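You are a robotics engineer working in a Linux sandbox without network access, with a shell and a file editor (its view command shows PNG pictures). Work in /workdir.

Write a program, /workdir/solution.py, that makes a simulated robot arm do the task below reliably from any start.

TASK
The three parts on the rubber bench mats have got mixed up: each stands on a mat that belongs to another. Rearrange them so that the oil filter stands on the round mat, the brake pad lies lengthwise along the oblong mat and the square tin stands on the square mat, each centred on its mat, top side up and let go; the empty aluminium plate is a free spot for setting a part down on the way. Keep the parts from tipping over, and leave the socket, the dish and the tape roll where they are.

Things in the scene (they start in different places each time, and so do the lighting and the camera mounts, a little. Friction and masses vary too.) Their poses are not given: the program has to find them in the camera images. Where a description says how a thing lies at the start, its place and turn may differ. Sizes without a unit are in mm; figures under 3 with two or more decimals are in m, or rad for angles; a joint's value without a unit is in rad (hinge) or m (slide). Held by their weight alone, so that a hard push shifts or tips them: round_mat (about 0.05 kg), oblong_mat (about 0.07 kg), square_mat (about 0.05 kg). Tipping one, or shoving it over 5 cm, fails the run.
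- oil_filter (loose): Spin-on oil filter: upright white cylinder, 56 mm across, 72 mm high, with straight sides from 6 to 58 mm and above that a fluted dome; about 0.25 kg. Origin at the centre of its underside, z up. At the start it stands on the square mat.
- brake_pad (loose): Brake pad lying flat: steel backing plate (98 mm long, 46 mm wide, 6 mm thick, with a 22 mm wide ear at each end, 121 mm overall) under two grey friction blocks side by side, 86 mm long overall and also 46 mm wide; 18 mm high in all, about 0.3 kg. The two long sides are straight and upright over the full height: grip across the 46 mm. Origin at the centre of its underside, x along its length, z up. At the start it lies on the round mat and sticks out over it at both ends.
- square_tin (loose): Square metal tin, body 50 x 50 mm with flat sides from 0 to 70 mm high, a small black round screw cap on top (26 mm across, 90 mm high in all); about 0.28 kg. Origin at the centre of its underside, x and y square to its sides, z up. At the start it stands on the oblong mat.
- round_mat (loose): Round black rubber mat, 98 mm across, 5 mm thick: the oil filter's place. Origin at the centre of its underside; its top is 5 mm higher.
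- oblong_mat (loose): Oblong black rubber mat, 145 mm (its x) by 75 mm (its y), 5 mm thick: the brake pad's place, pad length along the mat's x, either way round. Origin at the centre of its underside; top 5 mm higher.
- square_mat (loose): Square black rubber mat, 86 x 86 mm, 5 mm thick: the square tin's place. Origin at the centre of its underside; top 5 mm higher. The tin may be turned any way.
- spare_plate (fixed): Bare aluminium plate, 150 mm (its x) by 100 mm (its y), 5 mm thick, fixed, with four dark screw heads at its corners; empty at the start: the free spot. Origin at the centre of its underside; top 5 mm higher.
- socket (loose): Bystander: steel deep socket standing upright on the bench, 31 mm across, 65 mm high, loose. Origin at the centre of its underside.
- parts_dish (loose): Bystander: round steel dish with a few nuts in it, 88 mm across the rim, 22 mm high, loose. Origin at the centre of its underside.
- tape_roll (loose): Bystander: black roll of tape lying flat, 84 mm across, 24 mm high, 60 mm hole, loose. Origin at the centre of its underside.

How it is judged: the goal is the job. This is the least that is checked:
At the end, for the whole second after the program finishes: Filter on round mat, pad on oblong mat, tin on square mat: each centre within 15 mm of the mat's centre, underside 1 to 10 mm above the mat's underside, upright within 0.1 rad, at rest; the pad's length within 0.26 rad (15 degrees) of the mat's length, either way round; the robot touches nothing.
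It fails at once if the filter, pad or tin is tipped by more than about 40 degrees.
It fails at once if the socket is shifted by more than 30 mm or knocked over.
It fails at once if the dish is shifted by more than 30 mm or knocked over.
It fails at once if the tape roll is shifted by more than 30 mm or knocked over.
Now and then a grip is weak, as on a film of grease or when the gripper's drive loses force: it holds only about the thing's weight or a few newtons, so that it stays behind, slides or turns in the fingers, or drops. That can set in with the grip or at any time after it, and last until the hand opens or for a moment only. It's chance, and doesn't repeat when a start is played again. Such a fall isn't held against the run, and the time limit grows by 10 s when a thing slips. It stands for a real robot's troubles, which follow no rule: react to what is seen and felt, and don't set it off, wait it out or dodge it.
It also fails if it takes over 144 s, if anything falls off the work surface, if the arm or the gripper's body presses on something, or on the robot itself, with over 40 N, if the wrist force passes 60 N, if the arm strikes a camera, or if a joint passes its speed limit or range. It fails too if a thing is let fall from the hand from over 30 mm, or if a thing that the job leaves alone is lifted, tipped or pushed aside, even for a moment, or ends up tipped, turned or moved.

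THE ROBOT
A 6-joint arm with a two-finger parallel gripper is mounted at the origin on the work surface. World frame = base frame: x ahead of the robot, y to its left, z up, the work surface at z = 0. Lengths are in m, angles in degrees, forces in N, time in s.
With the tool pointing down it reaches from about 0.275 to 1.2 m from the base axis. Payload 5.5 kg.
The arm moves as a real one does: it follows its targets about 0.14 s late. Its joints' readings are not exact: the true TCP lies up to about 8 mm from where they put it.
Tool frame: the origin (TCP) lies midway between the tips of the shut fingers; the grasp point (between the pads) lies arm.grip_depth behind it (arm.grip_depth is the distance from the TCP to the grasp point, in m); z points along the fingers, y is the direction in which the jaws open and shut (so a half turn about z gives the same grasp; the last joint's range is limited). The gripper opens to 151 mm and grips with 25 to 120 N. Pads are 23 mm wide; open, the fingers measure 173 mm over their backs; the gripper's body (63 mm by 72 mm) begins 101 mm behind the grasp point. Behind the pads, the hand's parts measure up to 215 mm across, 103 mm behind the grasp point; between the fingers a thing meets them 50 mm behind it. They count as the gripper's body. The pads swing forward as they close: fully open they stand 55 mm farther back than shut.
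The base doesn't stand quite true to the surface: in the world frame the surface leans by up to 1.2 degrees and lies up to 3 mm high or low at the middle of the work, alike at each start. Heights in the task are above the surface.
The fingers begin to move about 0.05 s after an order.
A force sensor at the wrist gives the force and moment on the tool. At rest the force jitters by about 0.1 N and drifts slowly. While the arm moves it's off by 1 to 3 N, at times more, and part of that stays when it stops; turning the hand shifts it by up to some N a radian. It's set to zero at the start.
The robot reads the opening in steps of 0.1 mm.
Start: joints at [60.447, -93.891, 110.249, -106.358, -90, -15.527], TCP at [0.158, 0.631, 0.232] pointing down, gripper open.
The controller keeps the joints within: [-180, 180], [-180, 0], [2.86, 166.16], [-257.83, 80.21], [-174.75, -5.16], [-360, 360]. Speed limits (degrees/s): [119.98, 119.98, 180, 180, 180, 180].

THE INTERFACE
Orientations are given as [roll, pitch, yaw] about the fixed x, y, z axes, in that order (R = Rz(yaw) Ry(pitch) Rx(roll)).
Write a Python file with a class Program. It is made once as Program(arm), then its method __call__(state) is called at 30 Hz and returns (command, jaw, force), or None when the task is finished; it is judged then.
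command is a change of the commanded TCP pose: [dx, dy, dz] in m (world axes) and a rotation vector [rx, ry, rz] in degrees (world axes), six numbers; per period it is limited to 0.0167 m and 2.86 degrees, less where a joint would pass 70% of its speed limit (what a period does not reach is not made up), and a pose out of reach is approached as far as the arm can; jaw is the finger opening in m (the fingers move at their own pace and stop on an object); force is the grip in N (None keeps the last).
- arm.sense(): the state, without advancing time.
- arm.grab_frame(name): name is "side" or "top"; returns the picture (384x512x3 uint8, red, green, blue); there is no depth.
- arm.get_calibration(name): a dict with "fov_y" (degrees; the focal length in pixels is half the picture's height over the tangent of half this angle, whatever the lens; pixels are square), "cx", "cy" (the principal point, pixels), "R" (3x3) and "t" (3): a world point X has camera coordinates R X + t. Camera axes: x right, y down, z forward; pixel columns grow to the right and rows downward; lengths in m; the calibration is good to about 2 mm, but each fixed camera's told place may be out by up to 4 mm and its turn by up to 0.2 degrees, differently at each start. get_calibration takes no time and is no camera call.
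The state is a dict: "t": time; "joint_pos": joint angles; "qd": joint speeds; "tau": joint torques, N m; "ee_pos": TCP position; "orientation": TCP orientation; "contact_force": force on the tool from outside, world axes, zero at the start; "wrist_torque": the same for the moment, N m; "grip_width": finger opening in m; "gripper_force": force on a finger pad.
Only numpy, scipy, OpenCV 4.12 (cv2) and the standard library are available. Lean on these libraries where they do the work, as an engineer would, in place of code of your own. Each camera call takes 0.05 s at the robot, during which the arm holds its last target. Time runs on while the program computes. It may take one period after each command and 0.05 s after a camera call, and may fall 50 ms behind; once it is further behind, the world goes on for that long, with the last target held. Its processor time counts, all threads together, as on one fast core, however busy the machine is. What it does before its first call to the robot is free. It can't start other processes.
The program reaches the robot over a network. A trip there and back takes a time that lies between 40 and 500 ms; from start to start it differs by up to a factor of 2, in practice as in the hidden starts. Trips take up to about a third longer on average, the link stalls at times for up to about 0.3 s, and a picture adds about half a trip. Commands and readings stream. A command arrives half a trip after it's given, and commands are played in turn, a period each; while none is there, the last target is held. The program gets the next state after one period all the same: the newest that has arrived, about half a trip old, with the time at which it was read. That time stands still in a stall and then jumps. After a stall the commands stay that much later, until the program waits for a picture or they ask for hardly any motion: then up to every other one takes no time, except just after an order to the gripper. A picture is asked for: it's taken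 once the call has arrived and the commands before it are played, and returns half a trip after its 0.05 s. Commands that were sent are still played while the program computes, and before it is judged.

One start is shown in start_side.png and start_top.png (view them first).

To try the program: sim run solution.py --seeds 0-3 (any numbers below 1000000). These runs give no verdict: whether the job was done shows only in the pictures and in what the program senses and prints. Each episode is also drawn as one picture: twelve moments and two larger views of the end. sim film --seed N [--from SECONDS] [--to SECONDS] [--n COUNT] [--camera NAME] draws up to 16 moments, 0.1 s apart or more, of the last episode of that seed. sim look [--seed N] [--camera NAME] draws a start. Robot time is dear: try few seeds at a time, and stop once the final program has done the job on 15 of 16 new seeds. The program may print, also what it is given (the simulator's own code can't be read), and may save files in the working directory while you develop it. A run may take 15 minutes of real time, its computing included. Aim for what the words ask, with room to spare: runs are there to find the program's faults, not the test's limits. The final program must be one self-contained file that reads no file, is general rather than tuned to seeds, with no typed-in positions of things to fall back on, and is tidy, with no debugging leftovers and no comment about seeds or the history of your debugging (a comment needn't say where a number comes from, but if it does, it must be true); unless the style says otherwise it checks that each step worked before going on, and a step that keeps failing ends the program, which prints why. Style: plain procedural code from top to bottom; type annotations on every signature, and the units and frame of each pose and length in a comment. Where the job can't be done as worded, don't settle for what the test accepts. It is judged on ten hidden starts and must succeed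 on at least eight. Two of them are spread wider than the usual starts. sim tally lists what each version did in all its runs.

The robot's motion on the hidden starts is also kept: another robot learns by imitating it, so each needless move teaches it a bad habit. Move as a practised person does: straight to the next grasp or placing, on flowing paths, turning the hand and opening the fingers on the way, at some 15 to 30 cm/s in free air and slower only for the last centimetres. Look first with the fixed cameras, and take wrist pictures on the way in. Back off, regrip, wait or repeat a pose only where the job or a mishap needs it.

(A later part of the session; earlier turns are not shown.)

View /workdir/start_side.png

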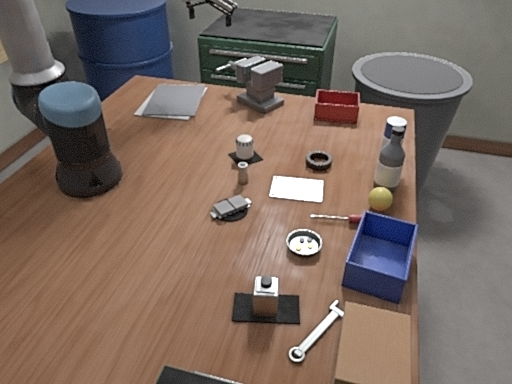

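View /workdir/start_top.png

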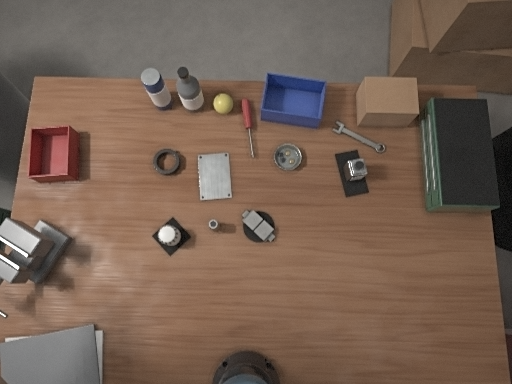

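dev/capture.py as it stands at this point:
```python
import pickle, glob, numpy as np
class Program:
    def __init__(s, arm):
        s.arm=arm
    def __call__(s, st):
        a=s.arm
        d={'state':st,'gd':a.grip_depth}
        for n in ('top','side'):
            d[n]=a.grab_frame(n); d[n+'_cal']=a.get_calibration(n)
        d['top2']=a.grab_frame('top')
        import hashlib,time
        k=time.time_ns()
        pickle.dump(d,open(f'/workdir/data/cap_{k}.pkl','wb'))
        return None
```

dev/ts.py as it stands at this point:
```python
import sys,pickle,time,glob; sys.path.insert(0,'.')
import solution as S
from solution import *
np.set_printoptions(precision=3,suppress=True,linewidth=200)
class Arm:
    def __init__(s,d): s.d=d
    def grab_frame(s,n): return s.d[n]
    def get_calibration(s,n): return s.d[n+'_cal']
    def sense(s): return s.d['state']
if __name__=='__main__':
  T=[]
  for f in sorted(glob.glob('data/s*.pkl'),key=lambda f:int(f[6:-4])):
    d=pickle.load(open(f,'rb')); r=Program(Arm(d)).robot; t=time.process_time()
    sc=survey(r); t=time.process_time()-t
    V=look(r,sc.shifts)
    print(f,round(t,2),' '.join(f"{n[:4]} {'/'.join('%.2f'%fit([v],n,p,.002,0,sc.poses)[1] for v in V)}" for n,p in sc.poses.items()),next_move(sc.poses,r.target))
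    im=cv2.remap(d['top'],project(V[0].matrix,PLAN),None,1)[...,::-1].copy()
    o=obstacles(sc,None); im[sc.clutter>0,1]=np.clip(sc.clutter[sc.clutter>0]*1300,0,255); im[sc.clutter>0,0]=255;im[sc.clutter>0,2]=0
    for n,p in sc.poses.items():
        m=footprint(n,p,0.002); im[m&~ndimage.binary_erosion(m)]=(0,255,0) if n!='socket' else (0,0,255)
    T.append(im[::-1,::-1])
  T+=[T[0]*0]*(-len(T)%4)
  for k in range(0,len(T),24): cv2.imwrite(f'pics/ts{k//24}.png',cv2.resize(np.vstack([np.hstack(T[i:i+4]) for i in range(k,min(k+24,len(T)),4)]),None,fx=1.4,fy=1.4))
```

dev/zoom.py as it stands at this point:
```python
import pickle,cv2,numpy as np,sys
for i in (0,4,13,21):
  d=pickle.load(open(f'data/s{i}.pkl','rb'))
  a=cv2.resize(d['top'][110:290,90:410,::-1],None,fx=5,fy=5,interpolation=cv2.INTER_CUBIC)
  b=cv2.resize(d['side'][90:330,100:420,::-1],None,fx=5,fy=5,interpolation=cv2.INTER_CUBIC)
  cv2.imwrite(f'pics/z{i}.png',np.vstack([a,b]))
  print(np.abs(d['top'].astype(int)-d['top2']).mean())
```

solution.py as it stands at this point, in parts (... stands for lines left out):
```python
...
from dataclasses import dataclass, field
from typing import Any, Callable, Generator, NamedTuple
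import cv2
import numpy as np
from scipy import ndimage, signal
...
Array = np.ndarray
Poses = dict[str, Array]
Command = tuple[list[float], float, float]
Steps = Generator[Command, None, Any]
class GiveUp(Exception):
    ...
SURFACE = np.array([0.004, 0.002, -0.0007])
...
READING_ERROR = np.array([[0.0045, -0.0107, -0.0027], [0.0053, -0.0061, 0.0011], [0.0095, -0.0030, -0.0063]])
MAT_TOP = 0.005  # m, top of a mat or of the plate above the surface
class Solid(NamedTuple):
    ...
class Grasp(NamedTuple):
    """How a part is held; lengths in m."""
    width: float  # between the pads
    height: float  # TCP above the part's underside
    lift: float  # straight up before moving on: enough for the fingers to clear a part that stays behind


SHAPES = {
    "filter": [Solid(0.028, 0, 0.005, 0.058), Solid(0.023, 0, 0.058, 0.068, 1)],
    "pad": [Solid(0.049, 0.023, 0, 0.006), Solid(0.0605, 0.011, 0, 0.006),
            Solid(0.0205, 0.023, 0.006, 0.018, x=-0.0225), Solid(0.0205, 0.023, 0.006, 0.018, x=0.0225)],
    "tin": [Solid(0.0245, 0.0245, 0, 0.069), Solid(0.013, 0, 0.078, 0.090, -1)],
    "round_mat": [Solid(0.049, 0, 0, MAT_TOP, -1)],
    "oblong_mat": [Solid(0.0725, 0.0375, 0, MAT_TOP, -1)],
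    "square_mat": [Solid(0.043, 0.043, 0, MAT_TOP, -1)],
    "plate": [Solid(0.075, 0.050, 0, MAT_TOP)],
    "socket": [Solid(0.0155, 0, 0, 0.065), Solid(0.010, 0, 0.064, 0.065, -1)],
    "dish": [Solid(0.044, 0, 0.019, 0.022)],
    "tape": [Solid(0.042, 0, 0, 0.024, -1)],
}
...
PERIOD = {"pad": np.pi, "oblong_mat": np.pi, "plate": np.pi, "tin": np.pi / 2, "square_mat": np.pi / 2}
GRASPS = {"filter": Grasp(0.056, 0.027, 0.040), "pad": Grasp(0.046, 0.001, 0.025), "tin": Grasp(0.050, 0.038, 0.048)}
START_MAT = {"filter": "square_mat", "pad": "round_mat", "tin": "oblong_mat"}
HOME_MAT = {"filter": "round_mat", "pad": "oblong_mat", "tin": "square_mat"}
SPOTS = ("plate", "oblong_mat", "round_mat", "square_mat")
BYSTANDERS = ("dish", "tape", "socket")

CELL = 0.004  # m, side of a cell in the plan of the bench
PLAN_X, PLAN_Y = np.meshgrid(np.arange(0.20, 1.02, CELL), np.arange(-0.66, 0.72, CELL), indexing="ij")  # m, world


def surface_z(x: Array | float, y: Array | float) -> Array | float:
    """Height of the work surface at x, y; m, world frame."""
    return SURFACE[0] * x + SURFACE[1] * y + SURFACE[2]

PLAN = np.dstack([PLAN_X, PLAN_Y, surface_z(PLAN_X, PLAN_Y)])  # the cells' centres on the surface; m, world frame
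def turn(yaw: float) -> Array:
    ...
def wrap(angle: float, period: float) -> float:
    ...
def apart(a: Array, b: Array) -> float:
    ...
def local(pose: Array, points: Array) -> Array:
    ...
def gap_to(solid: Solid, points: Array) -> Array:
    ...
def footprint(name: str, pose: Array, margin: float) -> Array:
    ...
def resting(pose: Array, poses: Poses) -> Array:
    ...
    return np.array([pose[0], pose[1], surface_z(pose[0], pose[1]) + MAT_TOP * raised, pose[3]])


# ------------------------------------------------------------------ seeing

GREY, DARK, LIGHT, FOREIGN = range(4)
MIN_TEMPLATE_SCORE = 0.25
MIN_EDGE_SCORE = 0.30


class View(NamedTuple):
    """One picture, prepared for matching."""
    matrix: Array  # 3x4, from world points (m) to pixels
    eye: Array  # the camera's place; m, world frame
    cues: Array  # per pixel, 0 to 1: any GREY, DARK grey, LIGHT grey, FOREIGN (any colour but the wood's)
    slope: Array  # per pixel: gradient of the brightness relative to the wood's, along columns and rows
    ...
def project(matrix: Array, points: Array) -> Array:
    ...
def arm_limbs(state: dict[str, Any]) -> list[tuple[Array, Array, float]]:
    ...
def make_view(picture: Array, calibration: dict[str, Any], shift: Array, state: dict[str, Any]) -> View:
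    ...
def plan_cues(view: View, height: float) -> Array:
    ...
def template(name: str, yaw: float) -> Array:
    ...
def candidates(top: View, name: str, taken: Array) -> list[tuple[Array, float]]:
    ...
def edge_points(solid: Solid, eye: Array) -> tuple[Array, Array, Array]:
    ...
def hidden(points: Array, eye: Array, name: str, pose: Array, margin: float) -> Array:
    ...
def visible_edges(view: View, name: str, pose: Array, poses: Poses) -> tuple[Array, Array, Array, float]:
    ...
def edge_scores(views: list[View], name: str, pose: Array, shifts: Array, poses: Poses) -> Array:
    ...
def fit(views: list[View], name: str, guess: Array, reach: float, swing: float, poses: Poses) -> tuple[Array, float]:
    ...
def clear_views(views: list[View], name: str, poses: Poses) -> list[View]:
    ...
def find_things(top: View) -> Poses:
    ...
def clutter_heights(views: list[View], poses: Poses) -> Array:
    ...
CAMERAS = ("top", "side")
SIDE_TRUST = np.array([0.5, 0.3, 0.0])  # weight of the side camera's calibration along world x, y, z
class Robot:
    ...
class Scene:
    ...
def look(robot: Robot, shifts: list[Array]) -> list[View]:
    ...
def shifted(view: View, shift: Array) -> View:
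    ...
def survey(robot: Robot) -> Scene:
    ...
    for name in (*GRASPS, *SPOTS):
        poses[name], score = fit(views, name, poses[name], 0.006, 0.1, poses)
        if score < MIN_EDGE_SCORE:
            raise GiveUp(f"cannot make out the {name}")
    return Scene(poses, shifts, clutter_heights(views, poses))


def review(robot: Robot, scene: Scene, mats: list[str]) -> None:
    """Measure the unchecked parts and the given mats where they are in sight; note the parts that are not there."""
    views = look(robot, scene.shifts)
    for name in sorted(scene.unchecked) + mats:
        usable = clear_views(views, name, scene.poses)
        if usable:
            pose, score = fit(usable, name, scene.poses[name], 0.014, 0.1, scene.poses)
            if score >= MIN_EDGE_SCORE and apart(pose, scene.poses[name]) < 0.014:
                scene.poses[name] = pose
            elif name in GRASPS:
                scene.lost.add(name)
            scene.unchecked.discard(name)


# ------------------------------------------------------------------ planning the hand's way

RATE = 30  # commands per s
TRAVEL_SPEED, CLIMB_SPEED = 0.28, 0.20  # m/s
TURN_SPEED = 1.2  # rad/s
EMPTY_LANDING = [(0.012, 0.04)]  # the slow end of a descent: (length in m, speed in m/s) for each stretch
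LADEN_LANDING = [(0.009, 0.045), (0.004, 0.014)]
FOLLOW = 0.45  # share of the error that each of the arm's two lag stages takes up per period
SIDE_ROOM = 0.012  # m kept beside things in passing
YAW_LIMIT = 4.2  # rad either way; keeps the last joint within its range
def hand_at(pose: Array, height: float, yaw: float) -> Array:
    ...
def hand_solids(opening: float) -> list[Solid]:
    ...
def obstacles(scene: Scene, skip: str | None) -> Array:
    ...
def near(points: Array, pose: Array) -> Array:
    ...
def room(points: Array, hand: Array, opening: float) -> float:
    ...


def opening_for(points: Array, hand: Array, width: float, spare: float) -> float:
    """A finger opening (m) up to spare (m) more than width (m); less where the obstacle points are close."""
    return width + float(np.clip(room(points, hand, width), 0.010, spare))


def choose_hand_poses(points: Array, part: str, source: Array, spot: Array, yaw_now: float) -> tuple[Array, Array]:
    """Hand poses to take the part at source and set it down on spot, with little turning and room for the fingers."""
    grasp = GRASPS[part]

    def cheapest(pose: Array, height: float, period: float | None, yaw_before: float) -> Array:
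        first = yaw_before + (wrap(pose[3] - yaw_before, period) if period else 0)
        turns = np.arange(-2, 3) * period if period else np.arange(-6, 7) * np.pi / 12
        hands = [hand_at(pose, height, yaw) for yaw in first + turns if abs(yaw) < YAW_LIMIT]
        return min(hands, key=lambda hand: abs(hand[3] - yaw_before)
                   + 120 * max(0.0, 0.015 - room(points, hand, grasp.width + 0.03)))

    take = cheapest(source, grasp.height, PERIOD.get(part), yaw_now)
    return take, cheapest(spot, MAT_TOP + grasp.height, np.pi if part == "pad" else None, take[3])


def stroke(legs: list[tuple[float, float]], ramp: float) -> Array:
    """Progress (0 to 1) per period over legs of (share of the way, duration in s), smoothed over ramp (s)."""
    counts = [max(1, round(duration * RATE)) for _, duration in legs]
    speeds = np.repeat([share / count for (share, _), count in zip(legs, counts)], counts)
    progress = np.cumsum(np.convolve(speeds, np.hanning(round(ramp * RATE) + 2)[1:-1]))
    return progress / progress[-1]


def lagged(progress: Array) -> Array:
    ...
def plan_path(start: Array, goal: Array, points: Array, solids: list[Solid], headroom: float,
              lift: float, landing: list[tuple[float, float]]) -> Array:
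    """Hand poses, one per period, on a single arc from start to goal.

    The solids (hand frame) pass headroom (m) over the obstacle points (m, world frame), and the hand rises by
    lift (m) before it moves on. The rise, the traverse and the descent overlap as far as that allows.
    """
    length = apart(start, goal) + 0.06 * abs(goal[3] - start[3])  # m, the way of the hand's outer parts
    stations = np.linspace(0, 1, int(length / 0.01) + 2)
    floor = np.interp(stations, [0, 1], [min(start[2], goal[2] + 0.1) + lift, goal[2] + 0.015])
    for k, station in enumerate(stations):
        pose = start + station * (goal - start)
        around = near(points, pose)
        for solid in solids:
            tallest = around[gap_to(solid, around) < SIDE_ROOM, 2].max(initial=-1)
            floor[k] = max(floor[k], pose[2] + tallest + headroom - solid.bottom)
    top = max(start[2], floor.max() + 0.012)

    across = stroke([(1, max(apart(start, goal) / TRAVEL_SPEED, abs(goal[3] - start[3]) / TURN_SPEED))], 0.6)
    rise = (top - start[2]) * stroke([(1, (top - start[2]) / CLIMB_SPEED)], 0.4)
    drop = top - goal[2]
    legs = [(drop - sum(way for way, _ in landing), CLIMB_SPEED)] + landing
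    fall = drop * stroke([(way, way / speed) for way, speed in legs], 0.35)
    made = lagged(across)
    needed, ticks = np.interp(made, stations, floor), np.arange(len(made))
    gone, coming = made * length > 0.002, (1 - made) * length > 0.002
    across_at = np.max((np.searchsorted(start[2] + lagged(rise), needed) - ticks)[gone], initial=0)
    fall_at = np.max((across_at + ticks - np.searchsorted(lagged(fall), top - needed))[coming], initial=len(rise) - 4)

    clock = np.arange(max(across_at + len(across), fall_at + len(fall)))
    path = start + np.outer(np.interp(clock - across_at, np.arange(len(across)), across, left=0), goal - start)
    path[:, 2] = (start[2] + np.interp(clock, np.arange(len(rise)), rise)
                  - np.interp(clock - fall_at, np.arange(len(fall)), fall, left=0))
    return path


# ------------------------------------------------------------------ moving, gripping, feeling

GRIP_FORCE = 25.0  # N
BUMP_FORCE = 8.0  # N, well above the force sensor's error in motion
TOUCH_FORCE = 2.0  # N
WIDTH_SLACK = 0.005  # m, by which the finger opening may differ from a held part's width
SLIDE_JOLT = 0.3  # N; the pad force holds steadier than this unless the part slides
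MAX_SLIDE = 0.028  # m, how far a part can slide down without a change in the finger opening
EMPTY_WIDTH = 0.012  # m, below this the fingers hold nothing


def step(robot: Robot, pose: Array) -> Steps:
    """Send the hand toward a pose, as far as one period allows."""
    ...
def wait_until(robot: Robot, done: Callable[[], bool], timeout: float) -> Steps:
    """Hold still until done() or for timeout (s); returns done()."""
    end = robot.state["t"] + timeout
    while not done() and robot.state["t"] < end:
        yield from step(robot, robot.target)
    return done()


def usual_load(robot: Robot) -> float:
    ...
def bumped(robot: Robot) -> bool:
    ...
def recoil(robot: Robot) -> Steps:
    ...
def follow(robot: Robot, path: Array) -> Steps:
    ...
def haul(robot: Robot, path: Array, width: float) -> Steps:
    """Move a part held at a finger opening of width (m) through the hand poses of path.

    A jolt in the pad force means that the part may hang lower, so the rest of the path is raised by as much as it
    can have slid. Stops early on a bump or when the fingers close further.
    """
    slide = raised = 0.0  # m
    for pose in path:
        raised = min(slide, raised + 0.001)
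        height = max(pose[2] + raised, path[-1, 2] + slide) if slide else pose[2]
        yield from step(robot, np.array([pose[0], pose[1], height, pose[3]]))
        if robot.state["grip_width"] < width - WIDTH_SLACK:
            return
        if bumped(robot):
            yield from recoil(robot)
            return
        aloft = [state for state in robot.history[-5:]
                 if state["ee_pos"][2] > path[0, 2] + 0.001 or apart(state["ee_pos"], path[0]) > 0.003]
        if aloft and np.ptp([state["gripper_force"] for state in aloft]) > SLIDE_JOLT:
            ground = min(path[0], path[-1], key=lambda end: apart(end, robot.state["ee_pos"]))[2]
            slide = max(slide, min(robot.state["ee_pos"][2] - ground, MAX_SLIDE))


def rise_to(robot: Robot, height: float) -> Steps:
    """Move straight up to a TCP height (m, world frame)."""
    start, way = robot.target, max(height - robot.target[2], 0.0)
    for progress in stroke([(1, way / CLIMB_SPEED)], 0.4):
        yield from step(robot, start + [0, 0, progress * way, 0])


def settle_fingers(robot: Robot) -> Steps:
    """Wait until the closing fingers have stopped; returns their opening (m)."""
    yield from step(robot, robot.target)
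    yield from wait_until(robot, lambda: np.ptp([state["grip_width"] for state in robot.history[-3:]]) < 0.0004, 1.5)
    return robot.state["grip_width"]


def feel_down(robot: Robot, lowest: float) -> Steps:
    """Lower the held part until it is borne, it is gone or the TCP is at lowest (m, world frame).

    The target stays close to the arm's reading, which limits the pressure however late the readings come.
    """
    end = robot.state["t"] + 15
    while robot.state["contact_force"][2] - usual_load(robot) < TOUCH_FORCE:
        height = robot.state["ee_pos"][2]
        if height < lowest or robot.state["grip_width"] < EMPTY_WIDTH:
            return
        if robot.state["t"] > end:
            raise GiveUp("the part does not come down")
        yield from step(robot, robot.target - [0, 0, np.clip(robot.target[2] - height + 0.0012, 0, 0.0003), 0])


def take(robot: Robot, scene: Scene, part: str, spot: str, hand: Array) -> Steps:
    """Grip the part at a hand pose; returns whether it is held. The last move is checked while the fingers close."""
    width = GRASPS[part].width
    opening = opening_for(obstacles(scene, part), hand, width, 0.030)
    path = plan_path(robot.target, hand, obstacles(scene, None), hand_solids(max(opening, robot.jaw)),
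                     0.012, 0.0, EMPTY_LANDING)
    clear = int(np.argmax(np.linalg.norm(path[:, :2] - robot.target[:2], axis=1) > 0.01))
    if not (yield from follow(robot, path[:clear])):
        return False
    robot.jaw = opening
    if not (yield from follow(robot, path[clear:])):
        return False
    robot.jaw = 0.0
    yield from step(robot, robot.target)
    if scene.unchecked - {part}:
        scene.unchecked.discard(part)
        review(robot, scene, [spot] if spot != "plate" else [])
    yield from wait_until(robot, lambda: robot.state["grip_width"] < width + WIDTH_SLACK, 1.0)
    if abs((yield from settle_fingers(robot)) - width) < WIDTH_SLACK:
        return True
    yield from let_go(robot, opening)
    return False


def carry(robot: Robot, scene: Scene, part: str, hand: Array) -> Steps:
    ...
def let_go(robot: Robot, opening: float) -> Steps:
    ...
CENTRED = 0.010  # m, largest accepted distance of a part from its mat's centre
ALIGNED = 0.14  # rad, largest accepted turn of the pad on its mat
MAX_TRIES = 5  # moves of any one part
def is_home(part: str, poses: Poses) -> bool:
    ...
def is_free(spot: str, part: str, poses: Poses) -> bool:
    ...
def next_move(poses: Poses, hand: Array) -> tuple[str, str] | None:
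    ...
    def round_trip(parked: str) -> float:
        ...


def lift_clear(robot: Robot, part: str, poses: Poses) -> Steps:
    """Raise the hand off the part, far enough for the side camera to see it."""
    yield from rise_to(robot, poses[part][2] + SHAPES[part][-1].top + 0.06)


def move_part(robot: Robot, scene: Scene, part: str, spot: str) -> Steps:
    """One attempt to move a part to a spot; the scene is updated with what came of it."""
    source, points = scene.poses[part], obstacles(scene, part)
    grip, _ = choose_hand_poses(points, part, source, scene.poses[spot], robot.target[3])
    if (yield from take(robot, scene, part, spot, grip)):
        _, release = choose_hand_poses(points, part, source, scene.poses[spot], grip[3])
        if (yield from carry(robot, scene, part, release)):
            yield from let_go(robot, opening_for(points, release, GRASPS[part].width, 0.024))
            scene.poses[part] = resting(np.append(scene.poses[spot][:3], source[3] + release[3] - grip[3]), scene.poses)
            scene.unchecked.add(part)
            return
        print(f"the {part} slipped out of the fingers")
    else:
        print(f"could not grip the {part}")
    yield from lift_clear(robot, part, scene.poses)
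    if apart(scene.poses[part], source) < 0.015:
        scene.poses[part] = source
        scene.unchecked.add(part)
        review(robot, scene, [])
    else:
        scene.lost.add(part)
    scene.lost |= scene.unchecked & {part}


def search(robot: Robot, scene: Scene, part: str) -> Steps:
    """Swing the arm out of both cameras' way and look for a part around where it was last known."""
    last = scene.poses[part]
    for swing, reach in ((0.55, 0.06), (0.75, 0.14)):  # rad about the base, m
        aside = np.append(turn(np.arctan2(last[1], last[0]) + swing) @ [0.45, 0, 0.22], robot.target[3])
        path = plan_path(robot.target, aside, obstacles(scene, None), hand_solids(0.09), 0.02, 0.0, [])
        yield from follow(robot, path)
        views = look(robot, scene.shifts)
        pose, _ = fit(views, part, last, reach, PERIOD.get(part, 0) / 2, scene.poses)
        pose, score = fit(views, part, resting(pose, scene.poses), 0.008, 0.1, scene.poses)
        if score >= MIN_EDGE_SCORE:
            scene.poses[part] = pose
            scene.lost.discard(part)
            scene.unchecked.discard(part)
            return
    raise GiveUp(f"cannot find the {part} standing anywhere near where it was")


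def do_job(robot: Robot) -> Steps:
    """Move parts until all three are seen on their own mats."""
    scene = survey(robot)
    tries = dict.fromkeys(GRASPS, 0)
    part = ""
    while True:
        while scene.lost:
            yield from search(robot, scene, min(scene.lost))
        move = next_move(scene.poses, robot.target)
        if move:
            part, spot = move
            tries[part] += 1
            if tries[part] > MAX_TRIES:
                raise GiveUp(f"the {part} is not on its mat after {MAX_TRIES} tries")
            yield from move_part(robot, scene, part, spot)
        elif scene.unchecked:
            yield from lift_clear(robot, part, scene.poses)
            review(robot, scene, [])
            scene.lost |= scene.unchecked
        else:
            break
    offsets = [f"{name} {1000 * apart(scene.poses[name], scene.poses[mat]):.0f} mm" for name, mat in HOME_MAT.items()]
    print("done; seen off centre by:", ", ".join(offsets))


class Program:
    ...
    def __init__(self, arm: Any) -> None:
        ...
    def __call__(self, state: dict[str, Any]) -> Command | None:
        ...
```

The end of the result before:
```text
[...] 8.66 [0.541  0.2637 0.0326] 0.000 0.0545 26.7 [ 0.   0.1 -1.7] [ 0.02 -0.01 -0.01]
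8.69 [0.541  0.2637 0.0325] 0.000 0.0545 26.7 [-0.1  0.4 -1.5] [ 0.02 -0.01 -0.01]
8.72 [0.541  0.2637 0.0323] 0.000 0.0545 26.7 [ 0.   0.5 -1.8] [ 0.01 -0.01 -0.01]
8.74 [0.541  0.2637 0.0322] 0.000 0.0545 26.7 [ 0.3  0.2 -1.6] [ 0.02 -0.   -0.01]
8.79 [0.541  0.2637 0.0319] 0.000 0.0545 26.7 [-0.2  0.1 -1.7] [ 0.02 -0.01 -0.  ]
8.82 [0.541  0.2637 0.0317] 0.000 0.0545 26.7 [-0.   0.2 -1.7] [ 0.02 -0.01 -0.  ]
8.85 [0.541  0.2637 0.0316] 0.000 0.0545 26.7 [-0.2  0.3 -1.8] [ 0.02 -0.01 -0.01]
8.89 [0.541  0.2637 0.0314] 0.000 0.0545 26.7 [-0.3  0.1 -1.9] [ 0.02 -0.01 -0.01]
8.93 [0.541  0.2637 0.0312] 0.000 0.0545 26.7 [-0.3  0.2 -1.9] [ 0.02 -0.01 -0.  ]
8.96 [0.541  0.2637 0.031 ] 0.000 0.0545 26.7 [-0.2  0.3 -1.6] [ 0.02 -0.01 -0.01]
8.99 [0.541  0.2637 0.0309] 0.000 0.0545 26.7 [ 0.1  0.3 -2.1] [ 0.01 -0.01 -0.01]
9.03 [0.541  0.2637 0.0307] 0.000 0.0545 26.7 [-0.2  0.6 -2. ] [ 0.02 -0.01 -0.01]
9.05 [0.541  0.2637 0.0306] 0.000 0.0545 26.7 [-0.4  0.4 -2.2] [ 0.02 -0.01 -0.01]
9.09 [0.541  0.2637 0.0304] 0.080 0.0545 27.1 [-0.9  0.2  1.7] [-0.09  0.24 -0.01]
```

```bash
cd /workdir; python3 - <<'E'
s=open('solution.py').read()
def rep(a,b):
    global s
    assert a in s,a
    s=s.replace(a,b)
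def block(a,b,new):
    global s
    i=s.index(a);j=s.index(b,i);s=s[:i]+new+s[j:]
rep("[Solid(0.028, 0, 0.005, 0.058), Solid(0.023, 0, 0.058, 0.068, 1)]","[Solid(0.028, 0, 0.005, 0.056), Solid(0.022, 0, 0.064, 0.068, 1, weight=3)]")
rep("Solid(0.013, 0, 0.078, 0.090, -1)]","Solid(0.013, 0, 0.078, 0.090, -1, weight=3)]")
rep("SHAPES = {","# The outlines that show in the pictures, from the bottom up.\nSHAPES = {")
rep("np.arange(0.20, 1.02, CELL)","np.arange(0.16, 1.02, CELL)")
rep("MIN_EDGE_SCORE = 0.30\n","""MIN_EDGE_SCORE = 0.30
STANDING_SCORE = {"filter": 0.54, "pad": 0.36, "tin": 0.35}  # least edge score of a part that is there, top side up
""")
rep("TRAVEL_SPEED, CLIMB_SPEED = 0.28, 0.20","TRAVEL_SPEED, CLIMB_SPEED = 0.27, 0.19")
block("def review(","\n\n# ------------------------------------------------------------------ planning",'''def review(robot: Robot, scene: Scene, mats: list[str]) -> None:
    """Measure the unchecked parts, their mats and the given mats where in sight; note the parts that are not there."""
    views, poses = look(robot, scene.shifts), scene.poses
    parts = sorted(scene.unchecked)
    for name in parts + mats + [HOME_MAT[part] for part in parts if apart(poses[part], poses[HOME_MAT[part]]) < 0.02]:
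        usable = clear_views(views, name, poses)
        if usable:
            pose, score = fit(usable, name, poses[name], 0.014, 0.1, poses)
            if score >= STANDING_SCORE.get(name, MIN_EDGE_SCORE) and apart(pose, poses[name]) < 0.014:
                poses[name] = pose
            elif name in parts:
                scene.lost.add(name)
            scene.unchecked.discard(name)
''')
block("def choose_hand_poses","def stroke",'''def choose_hand(points: Array, pose: Array, height: float, width: float, period: float | None, yaw_now: float) -> Array:
    """The hand pose height (m) above pose that needs little turning from yaw_now (rad) and has room.

    Its yaw is that of pose give or take whole periods (rad), or any if period is None. The fingers, around a part
    of the given width (m), keep away from the obstacle points (m, world frame).
    """
    if period:
        yaws = yaw_now + wrap(pose[3] - yaw_now, period) + np.arange(-2, 3) * period
    else:
        yaws = yaw_now + np.arange(-6, 7) * np.pi / 12
    hands = [hand_at(pose, height, yaw) for yaw in yaws if abs(yaw) < YAW_LIMIT]
    return min(hands, key=lambda hand: abs(hand[3] - yaw_now) + 120 * max(0, 0.015 - room(points, hand, width + 0.03)))


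''')
rep("[min(start[2], goal[2] + 0.1) + lift,","[min(start[2], goal[2] + 0.01) + lift,")
rep("                     0.012, 0.0, EMPTY_LANDING)","                     0.016, 0.0, EMPTY_LANDING)")
rep("SLIDE_JOLT = 0.3  # N; the pad force holds steadier than this unless the part slides","SLIDE_JOLT = 0.15  # N; from one reading to the next the pad force changes less than this unless the part slides")
block("        aloft = [state","\n\ndef rise_to",'''        before, now = robot.history[-2:]
        aloft = before["ee_pos"][2] > path[0, 2] + 0.001 or apart(before["ee_pos"], path[0]) > 0.003
        if aloft and abs(now["gripper_force"] - before["gripper_force"]) > SLIDE_JOLT:
            ground = min(path[0], path[-1], key=lambda end: apart(end, now["ee_pos"]))[2]
            slide = max(slide, min(now["ee_pos"][2] - ground, MAX_SLIDE))
''')
rep('''    yield from step(robot, robot.target)
    yield from wait_until(robot, lambda: np.ptp''','''    yield from wait_until(robot, lambda: np.ptp''')
rep("width + WIDTH_SLACK, 1.0)","width + WIDTH_SLACK, 1.5)")
block('    end = robot.state["t"] + 15','        if height < lowest','''    end, free = robot.state["t"] + 15, usual_load(robot)
    while robot.state["contact_force"][2] < min(usual_load(robot) + TOUCH_FORCE, free + BUMP_FORCE):
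        height = robot.state["ee_pos"][2]
''')
block("def move_part","def search",'''def move_part(robot: Robot, scene: Scene, part: str, spot: str) -> Steps:
    """One attempt to move a part to a spot; the scene is updated with what came of it."""
    grasp, poses = GRASPS[part], scene.poses
    source, points = poses[part], obstacles(scene, part)
    grip = choose_hand(points, source, grasp.height, grasp.width, PERIOD.get(part), robot.target[3])
    if (yield from take(robot, scene, part, spot, grip)):
        period = PERIOD[part] if part == "pad" else None
        release = choose_hand(points, poses[spot], MAT_TOP + grasp.height, grasp.width, period, grip[3])
        if (yield from carry(robot, scene, part, release)):
            yield from let_go(robot, opening_for(points, release, grasp.width, 0.024))
            poses[part] = resting(np.append(poses[spot][:3], source[3] + release[3] - grip[3]), poses)
            scene.unchecked.add(part)
            return
        print(f"the {part} slipped out of the fingers")
        robot.jaw = grasp.width + 0.02
    else:
        print(f"could not grip the {part}")
    yield from lift_clear(robot, part, poses)
    if apart(poses[part], source) < 0.015:
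        poses[part] = source
        scene.unchecked.add(part)
        review(robot, scene, [])
    if part in scene.unchecked or apart(poses[part], source) >= 0.015:
        scene.lost.add(part)


''')
rep("((0.55, 0.06), (0.75, 0.14))","((0.7, 0.06), (0.9, 0.14))")
rep("""        if score >= MIN_EDGE_SCORE:
            scene.poses[part] = pose""","""        if score >= STANDING_SCORE[part]:
            scene.poses[part] = pose""")
rep("cannot find the {part} standing anywhere near where it was","the {part} is not standing anywhere near where it was; it may have fallen over")
rep("""            yield from lift_clear(robot, part, scene.poses)
            review(robot, scene, [])
            scene.lost |=""","""            yield from lift_clear(robot, part, scene.poses)
            review(robot, scene, [])
            scene.lost |=""")
open('solution.py','w').write(s)
E
sed -i "/top2/d" dev/capture.py; sim run dev/capture.py --seeds 100-135 | tail -1; cd data; i=24; for f in $(ls cap_*|sort); do mv $f s$i.pkl; i=$((i+1)); done; cd ..
python3 dev/ts.py > data/ts.txt; tail -36 data/ts.txt | cut -c6-170
cat > dev/stress.py <<'E'
import sys; sys.path.insert(0,'dev')
from ts import *
from multiprocessing import Pool
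def one(i):
    d=pickle.load(open(f'data/s{i}.pkl','rb')); ref=survey(Program(Arm(d)).robot).poses; rng=np.random.default_rng(i); out=[]
    for k in range(3):
        e=dict(d); par=[]
        for n in CAMERAS:
            g=rng.uniform(.6,1.35); c=rng.uniform(-.07,.07); ga=rng.uniform(.8,1.25); par.append((round(g,2),round(c,2),round(ga,2)))
            e[n]=np.clip(255*(d[n]/255.)**ga*g*[1+c,1,1-c]+rng.normal(0,2,d[n].shape),0,255).astype('u1')
        try:
            P=survey(Program(Arm(e)).robot).poses
            bad={n:(round(1e3*apart(P[n],ref[n])),round(57*wrap(P[n][3]-ref[n][3],PERIOD[n])) if n in PERIOD else 0) for n in P}
            bad={n:v for n,v in bad.items() if v[0]>(7 if n in BYSTANDERS else 3) or abs(v[1])>6}
        except GiveUp as x: bad=str(x)
        if bad: out.append((i,par,bad))
    return out
for o in Pool(4).map(one,range(60)):
    for x in o: print(x)
E
OPENBLAS_NUM_THREADS=1 python3 dev/stress.py
```

View /workdir/pics/ts1.png

View /workdir/pics/ts2.png

```text
36 run
s24.pkl 0.77 plat 0.81/0.41 tin 0.71/0.54 oblo 0.66/0.70 pad 0.60/0.49 roun 0.69/0.58 filt 0.77/0.65 squa 0.66/0.69 dish 0.52/0.32 tape 0.42/0.67 sock 0.50/0.47 ('fi
s25.pkl 0.79 plat 0.84/0.79 tin 0.67/0.48 oblo 0.68/0.69 pad 0.58/0.38 roun 0.69/0.72 filt 0.81/0.71 squa 0.62/0.67 dish 0.54/0.57 tape 0.49/0.58 sock 0.45/0.47 ('pa
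s26.pkl 0.83 plat 0.59/0.29 tin 0.68/0.55 oblo 0.71/0.73 pad 0.63/0.46 roun 0.71/0.67 filt 0.77/0.75 squa 0.69/0.71 dish 0.54/0.53 tape 0.56/0.65 sock 0.45/0.39 ('fi
s27.pkl 0.76 plat 0.72/0.80 tin 0.64/0.46 oblo 0.65/0.73 pad 0.61/0.53 roun 0.63/0.60 filt 0.79/0.70 squa 0.61/0.69 dish 0.41/0.68 tape 0.52/0.68 sock 0.48/0.44 ('fi
s28.pkl 0.78 plat 0.84/0.31 tin 0.71/0.55 oblo 0.73/0.73 pad 0.65/0.57 roun 0.72/0.72 filt 0.81/0.72 squa 0.68/0.71 dish 0.51/0.47 tape 0.52/0.69 sock 0.43/0.56 ('ti
s29.pkl 0.83 plat 0.67/0.30 tin 0.73/0.63 oblo 0.69/0.71 pad 0.62/0.49 roun 0.72/0.71 filt 0.79/0.68 squa 0.72/0.71 dish 0.45/0.38 tape 0.66/0.71 sock 0.42/0.55 ('pa
s30.pkl 0.81 plat 0.86/0.69 tin 0.68/0.53 oblo 0.69/0.73 pad 0.61/0.57 roun 0.68/0.66 filt 0.81/0.65 squa 0.68/0.69 dish 0.49/0.77 tape 0.55/0.54 sock 0.47/0.43 ('pa
s31.pkl 0.78 plat 0.79/0.38 tin 0.72/0.56 oblo 0.71/0.72 pad 0.59/0.66 roun 0.68/0.65 filt 0.82/0.75 squa 0.68/0.70 dish 0.61/0.67 tape 0.52/0.66 sock 0.46/0.40 ('ti
s32.pkl 0.8 plat 0.83/0.66 tin 0.67/0.58 oblo 0.68/0.68 pad 0.60/0.64 roun 0.68/0.67 filt 0.80/0.73 squa 0.67/0.69 dish 0.52/0.56 tape 0.57/0.68 sock 0.51/0.38 ('tin
s33.pkl 0.77 plat 0.81/0.74 tin 0.78/0.56 oblo 0.72/0.72 pad 0.66/0.51 roun 0.64/0.70 filt 0.80/0.73 squa 0.69/0.71 dish 0.71/0.62 tape 0.52/0.59 sock 0.48/0.53 ('pa
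s34.pkl 0.85 plat 0.79/0.36 tin 0.68/0.49 oblo 0.68/0.72 pad 0.55/0.53 roun 0.68/0.58 filt 0.45/0.21 squa 0.35/0.26 dish 0.42/0.24 tape 0.45/0.71 sock 0.49/0.48 ('ti
s35.pkl 0.82 plat 0.51/0.52 tin 0.64/0.59 oblo 0.72/0.73 pad 0.64/0.61 roun 0.69/0.72 filt 0.81/0.73 squa 0.68/0.72 dish 0.47/0.45 tape 0.55/0.70 sock 0.46/0.50 ('pa
s36.pkl 0.81 plat 0.71/0.70 tin 0.69/0.56 oblo 0.69/0.71 pad 0.65/0.52 roun 0.65/0.65 filt 0.77/0.72 squa 0.67/0.68 dish 0.62/0.53 tape 0.49/0.57 sock 0.48/0.46 ('fi
s37.pkl 0.83 plat 0.76/0.22 tin 0.66/0.57 oblo 0.69/0.70 pad 0.54/0.45 roun 0.68/0.72 filt 0.80/0.70 squa 0.65/0.66 dish 0.45/0.56 tape 0.59/0.68 sock 0.39/0.49 ('pa
s38.pkl 0.79 plat 0.75/0.71 tin 0.71/0.53 oblo 0.70/0.71 pad 0.65/0.54 roun 0.64/0.51 filt 0.80/0.72 squa 0.65/0.68 dish 0.68/0.76 tape 0.53/0.56 sock 0.49/0.44 ('pa
s39.pkl 0.8 plat 0.72/0.24 tin 0.74/0.59 oblo 0.70/0.70 pad 0.58/0.51 roun 0.66/0.70 filt 0.76/0.69 squa 0.66/0.67 dish 0.55/0.47 tape 0.54/0.60 sock 0.44/0.51 ('tin
s40.pkl 0.77 plat 0.72/0.82 tin 0.69/0.55 oblo 0.69/0.72 pad 0.61/0.54 roun 0.67/0.72 filt 0.78/0.68 squa 0.66/0.71 dish 0.33/0.60 tape 0.58/0.68 sock 0.42/0.41 ('fi
s41.pkl 0.81 plat 0.67/0.78 tin 0.64/0.58 oblo 0.71/0.69 pad 0.61/0.49 roun 0.69/0.65 filt 0.79/0.70 squa 0.59/0.70 dish 0.41/0.65 tape 0.53/0.54 sock 0.41/0.45 ('pa
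s42.pkl 0.8 plat 0.74/0.39 tin 0.65/0.50 oblo 0.68/0.69 pad 0.59/0.63 roun 0.68/0.64 filt 0.77/0.69 squa 0.69/0.68 dish 0.75/0.67 tape 0.53/0.67 sock 0.51/0.39 ('fil
s43.pkl 0.82 plat 0.84/0.59 tin 0.76/0.59 oblo 0.70/0.69 pad 0.62/0.48 roun 0.71/0.63 filt 0.82/0.76 squa 0.71/0.72 dish 0.62/0.56 tape 0.53/0.69 sock 0.49/0.41 ('fi
s44.pkl 0.78 plat 0.77/0.34 tin 0.71/0.60 oblo 0.70/0.69 pad 0.63/0.37 roun 0.71/0.60 filt 0.81/0.74 squa 0.64/0.68 dish 0.54/0.56 tape 0.59/0.63 sock 0.47/0.51 ('pa
s45.pkl 0.88 plat 0.75/0.77 tin 0.72/0.61 oblo 0.67/0.74 pad 0.61/0.46 roun 0.65/0.67 filt 0.80/0.71 squa 0.64/0.68 dish 0.52/0.62 tape 0.53/0.59 sock 0.42/0.40 ('fi
s46.pkl 0.81 plat 0.74/0.27 tin 0.69/0.61 oblo 0.63/0.68 pad 0.66/0.55 roun 0.66/0.63 filt 0.78/0.71 squa 0.61/0.70 dish 0.59/0.62 tape 0.36/0.65 sock 0.37/0.53 ('pa
s47.pkl 0.77 plat 0.78/0.62 tin 0.72/0.57 oblo 0.68/0.71 pad 0.64/0.50 roun 0.67/0.62 filt 0.80/0.71 squa 0.68/0.72 dish 0.56/0.56 tape 0.53/0.61 sock 0.48/0.44 ('pa
s48.pkl 0.87 plat 0.83/0.36 tin 0.74/0.60 oblo 0.65/0.71 pad 0.60/0.49 roun 0.70/0.58 filt 0.81/0.73 squa 0.65/0.69 dish 0.55/0.40 tape 0.54/0.72 sock 0.50/0.40 ('fi
s49.pkl 0.84 plat 0.83/0.71 tin 0.66/0.56 oblo 0.67/0.75 pad 0.63/0.50 roun 0.65/0.65 filt 0.80/0.67 squa 0.61/0.67 dish 0.60/0.76 tape 0.51/0.58 sock 0.49/0.44 ('pa
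s50.pkl 0.9 plat 0.80/0.63 tin 0.66/0.53 oblo 0.69/0.73 pad 0.67/0.50 roun 0.70/0.72 filt 0.78/0.75 squa 0.67/0.71 dish 0.75/0.65 tape 0.53/0.54 sock 0.46/0.39 ('pad
s51.pkl 0.78 plat 0.73/0.43 tin 0.71/0.54 oblo 0.68/0.73 pad 0.58/0.63 roun 0.67/0.70 filt 0.80/0.73 squa 0.63/0.70 dish 0.57/0.55 tape 0.51/0.47 sock 0.48/0.36 ('fi
s52.pkl 0.8 plat 0.80/0.45 tin 0.71/0.55 oblo 0.70/0.73 pad 0.56/0.46 roun 0.68/0.63 filt 0.81/0.70 squa 0.63/0.68 dish 0.46/0.49 tape 0.55/0.55 sock 0.41/0.46 ('tin
s53.pkl 0.82 plat 0.67/0.35 tin 0.67/0.56 oblo 0.70/0.68 pad 0.67/0.52 roun 0.69/0.66 filt 0.81/0.69 squa 0.71/0.65 dish 0.47/0.49 tape 0.58/0.65 sock 0.38/0.45 ('fi
s54.pkl 0.83 plat 0.71/0.77 tin 0.71/0.45 oblo 0.68/0.70 pad 0.63/0.52 roun 0.68/0.69 filt 0.78/0.52 squa 0.61/0.72 dish 0.58/0.68 tape 0.53/0.42 sock 0.50/0.43 ('ti
s55.pkl 0.86 plat 0.73/0.28 tin 0.60/0.49 oblo 0.70/0.70 pad 0.66/0.64 roun 0.65/0.68 filt 0.81/0.75 squa 0.65/0.68 dish 0.43/0.53 tape 0.51/0.66 sock 0.42/0.46 ('ti
s56.pkl 0.81 plat 0.78/0.80 tin 0.75/0.59 oblo 0.72/0.72 pad 0.67/0.45 roun 0.72/0.71 filt 0.76/0.66 squa 0.74/0.73 dish 0.45/0.59 tape 0.57/0.61 sock 0.47/0.44 ('fi
s57.pkl 0.82 plat 0.76/0.40 tin 0.71/0.56 oblo 0.73/0.74 pad 0.55/0.47 roun 0.69/0.68 filt 0.80/0.69 squa 0.66/0.70 dish 0.43/0.37 tape 0.54/0.71 sock 0.45/0.55 ('ti
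s58.pkl 0.79 plat 0.68/0.84 tin 0.64/0.48 oblo 0.65/0.71 pad 0.63/0.54 roun 0.64/0.67 filt 0.80/0.67 squa 0.66/0.74 dish 0.51/0.76 tape 0.53/0.48 sock 0.43/0.46 ('ti
s59.pkl 0.76 plat 0.74/0.80 tin 0.72/0.57 oblo 0.70/0.71 pad 0.64/0.53 roun 0.65/0.68 filt 0.80/0.67 squa 0.66/0.76 dish 0.46/0.68 tape 0.54/0.59 sock 0.43/0.47 ('pa
(2, [(1.29, 0.03, 0.98), (1.26, 0.0, 0.95)], {'dish': (8, 0)})
(3, [(0.65, 0.03, 1.11), (1.32, 0.04, 0.97)], {'tape': (13, 0)})
(5, [(1.2, 0.04, 1.03), (1.25, 0.02, 0.86)], {'tape': (11, 0)})
(16, [(1.11, -0.02, 0.92), (1.29, 0.07, 1.07)], {'dish': (9, 0)})
(34, [(0.6, 0.05, 0.91), (1.0, 0.02, 1.11)], {'filter': (313, 0), 'square_mat': (327, -6), 'dish': (314, 0)})
(34, [(0.76, -0.05, 0.88), (0.66, -0.06, 0.83)], 'cannot make out the square_mat')
(34, [(1.29, -0.04, 1.13), (0.83, 0.07, 1.14)], {'square_mat': (5, 32), 'dish': (664, 0)})
(46, [(1.25, 0.06, 1.07), (0.96, -0.06, 1.23)], {'tape': (11, 0)})
(56, [(1.14, -0.07, 1.24), (1.13, 0.03, 0.83)], {'tape': (10, 0)})
(57, [(0.86, 0.0, 0.91), (0.69, 0.01, 1.03)], {'dish': (8, 0)})
```

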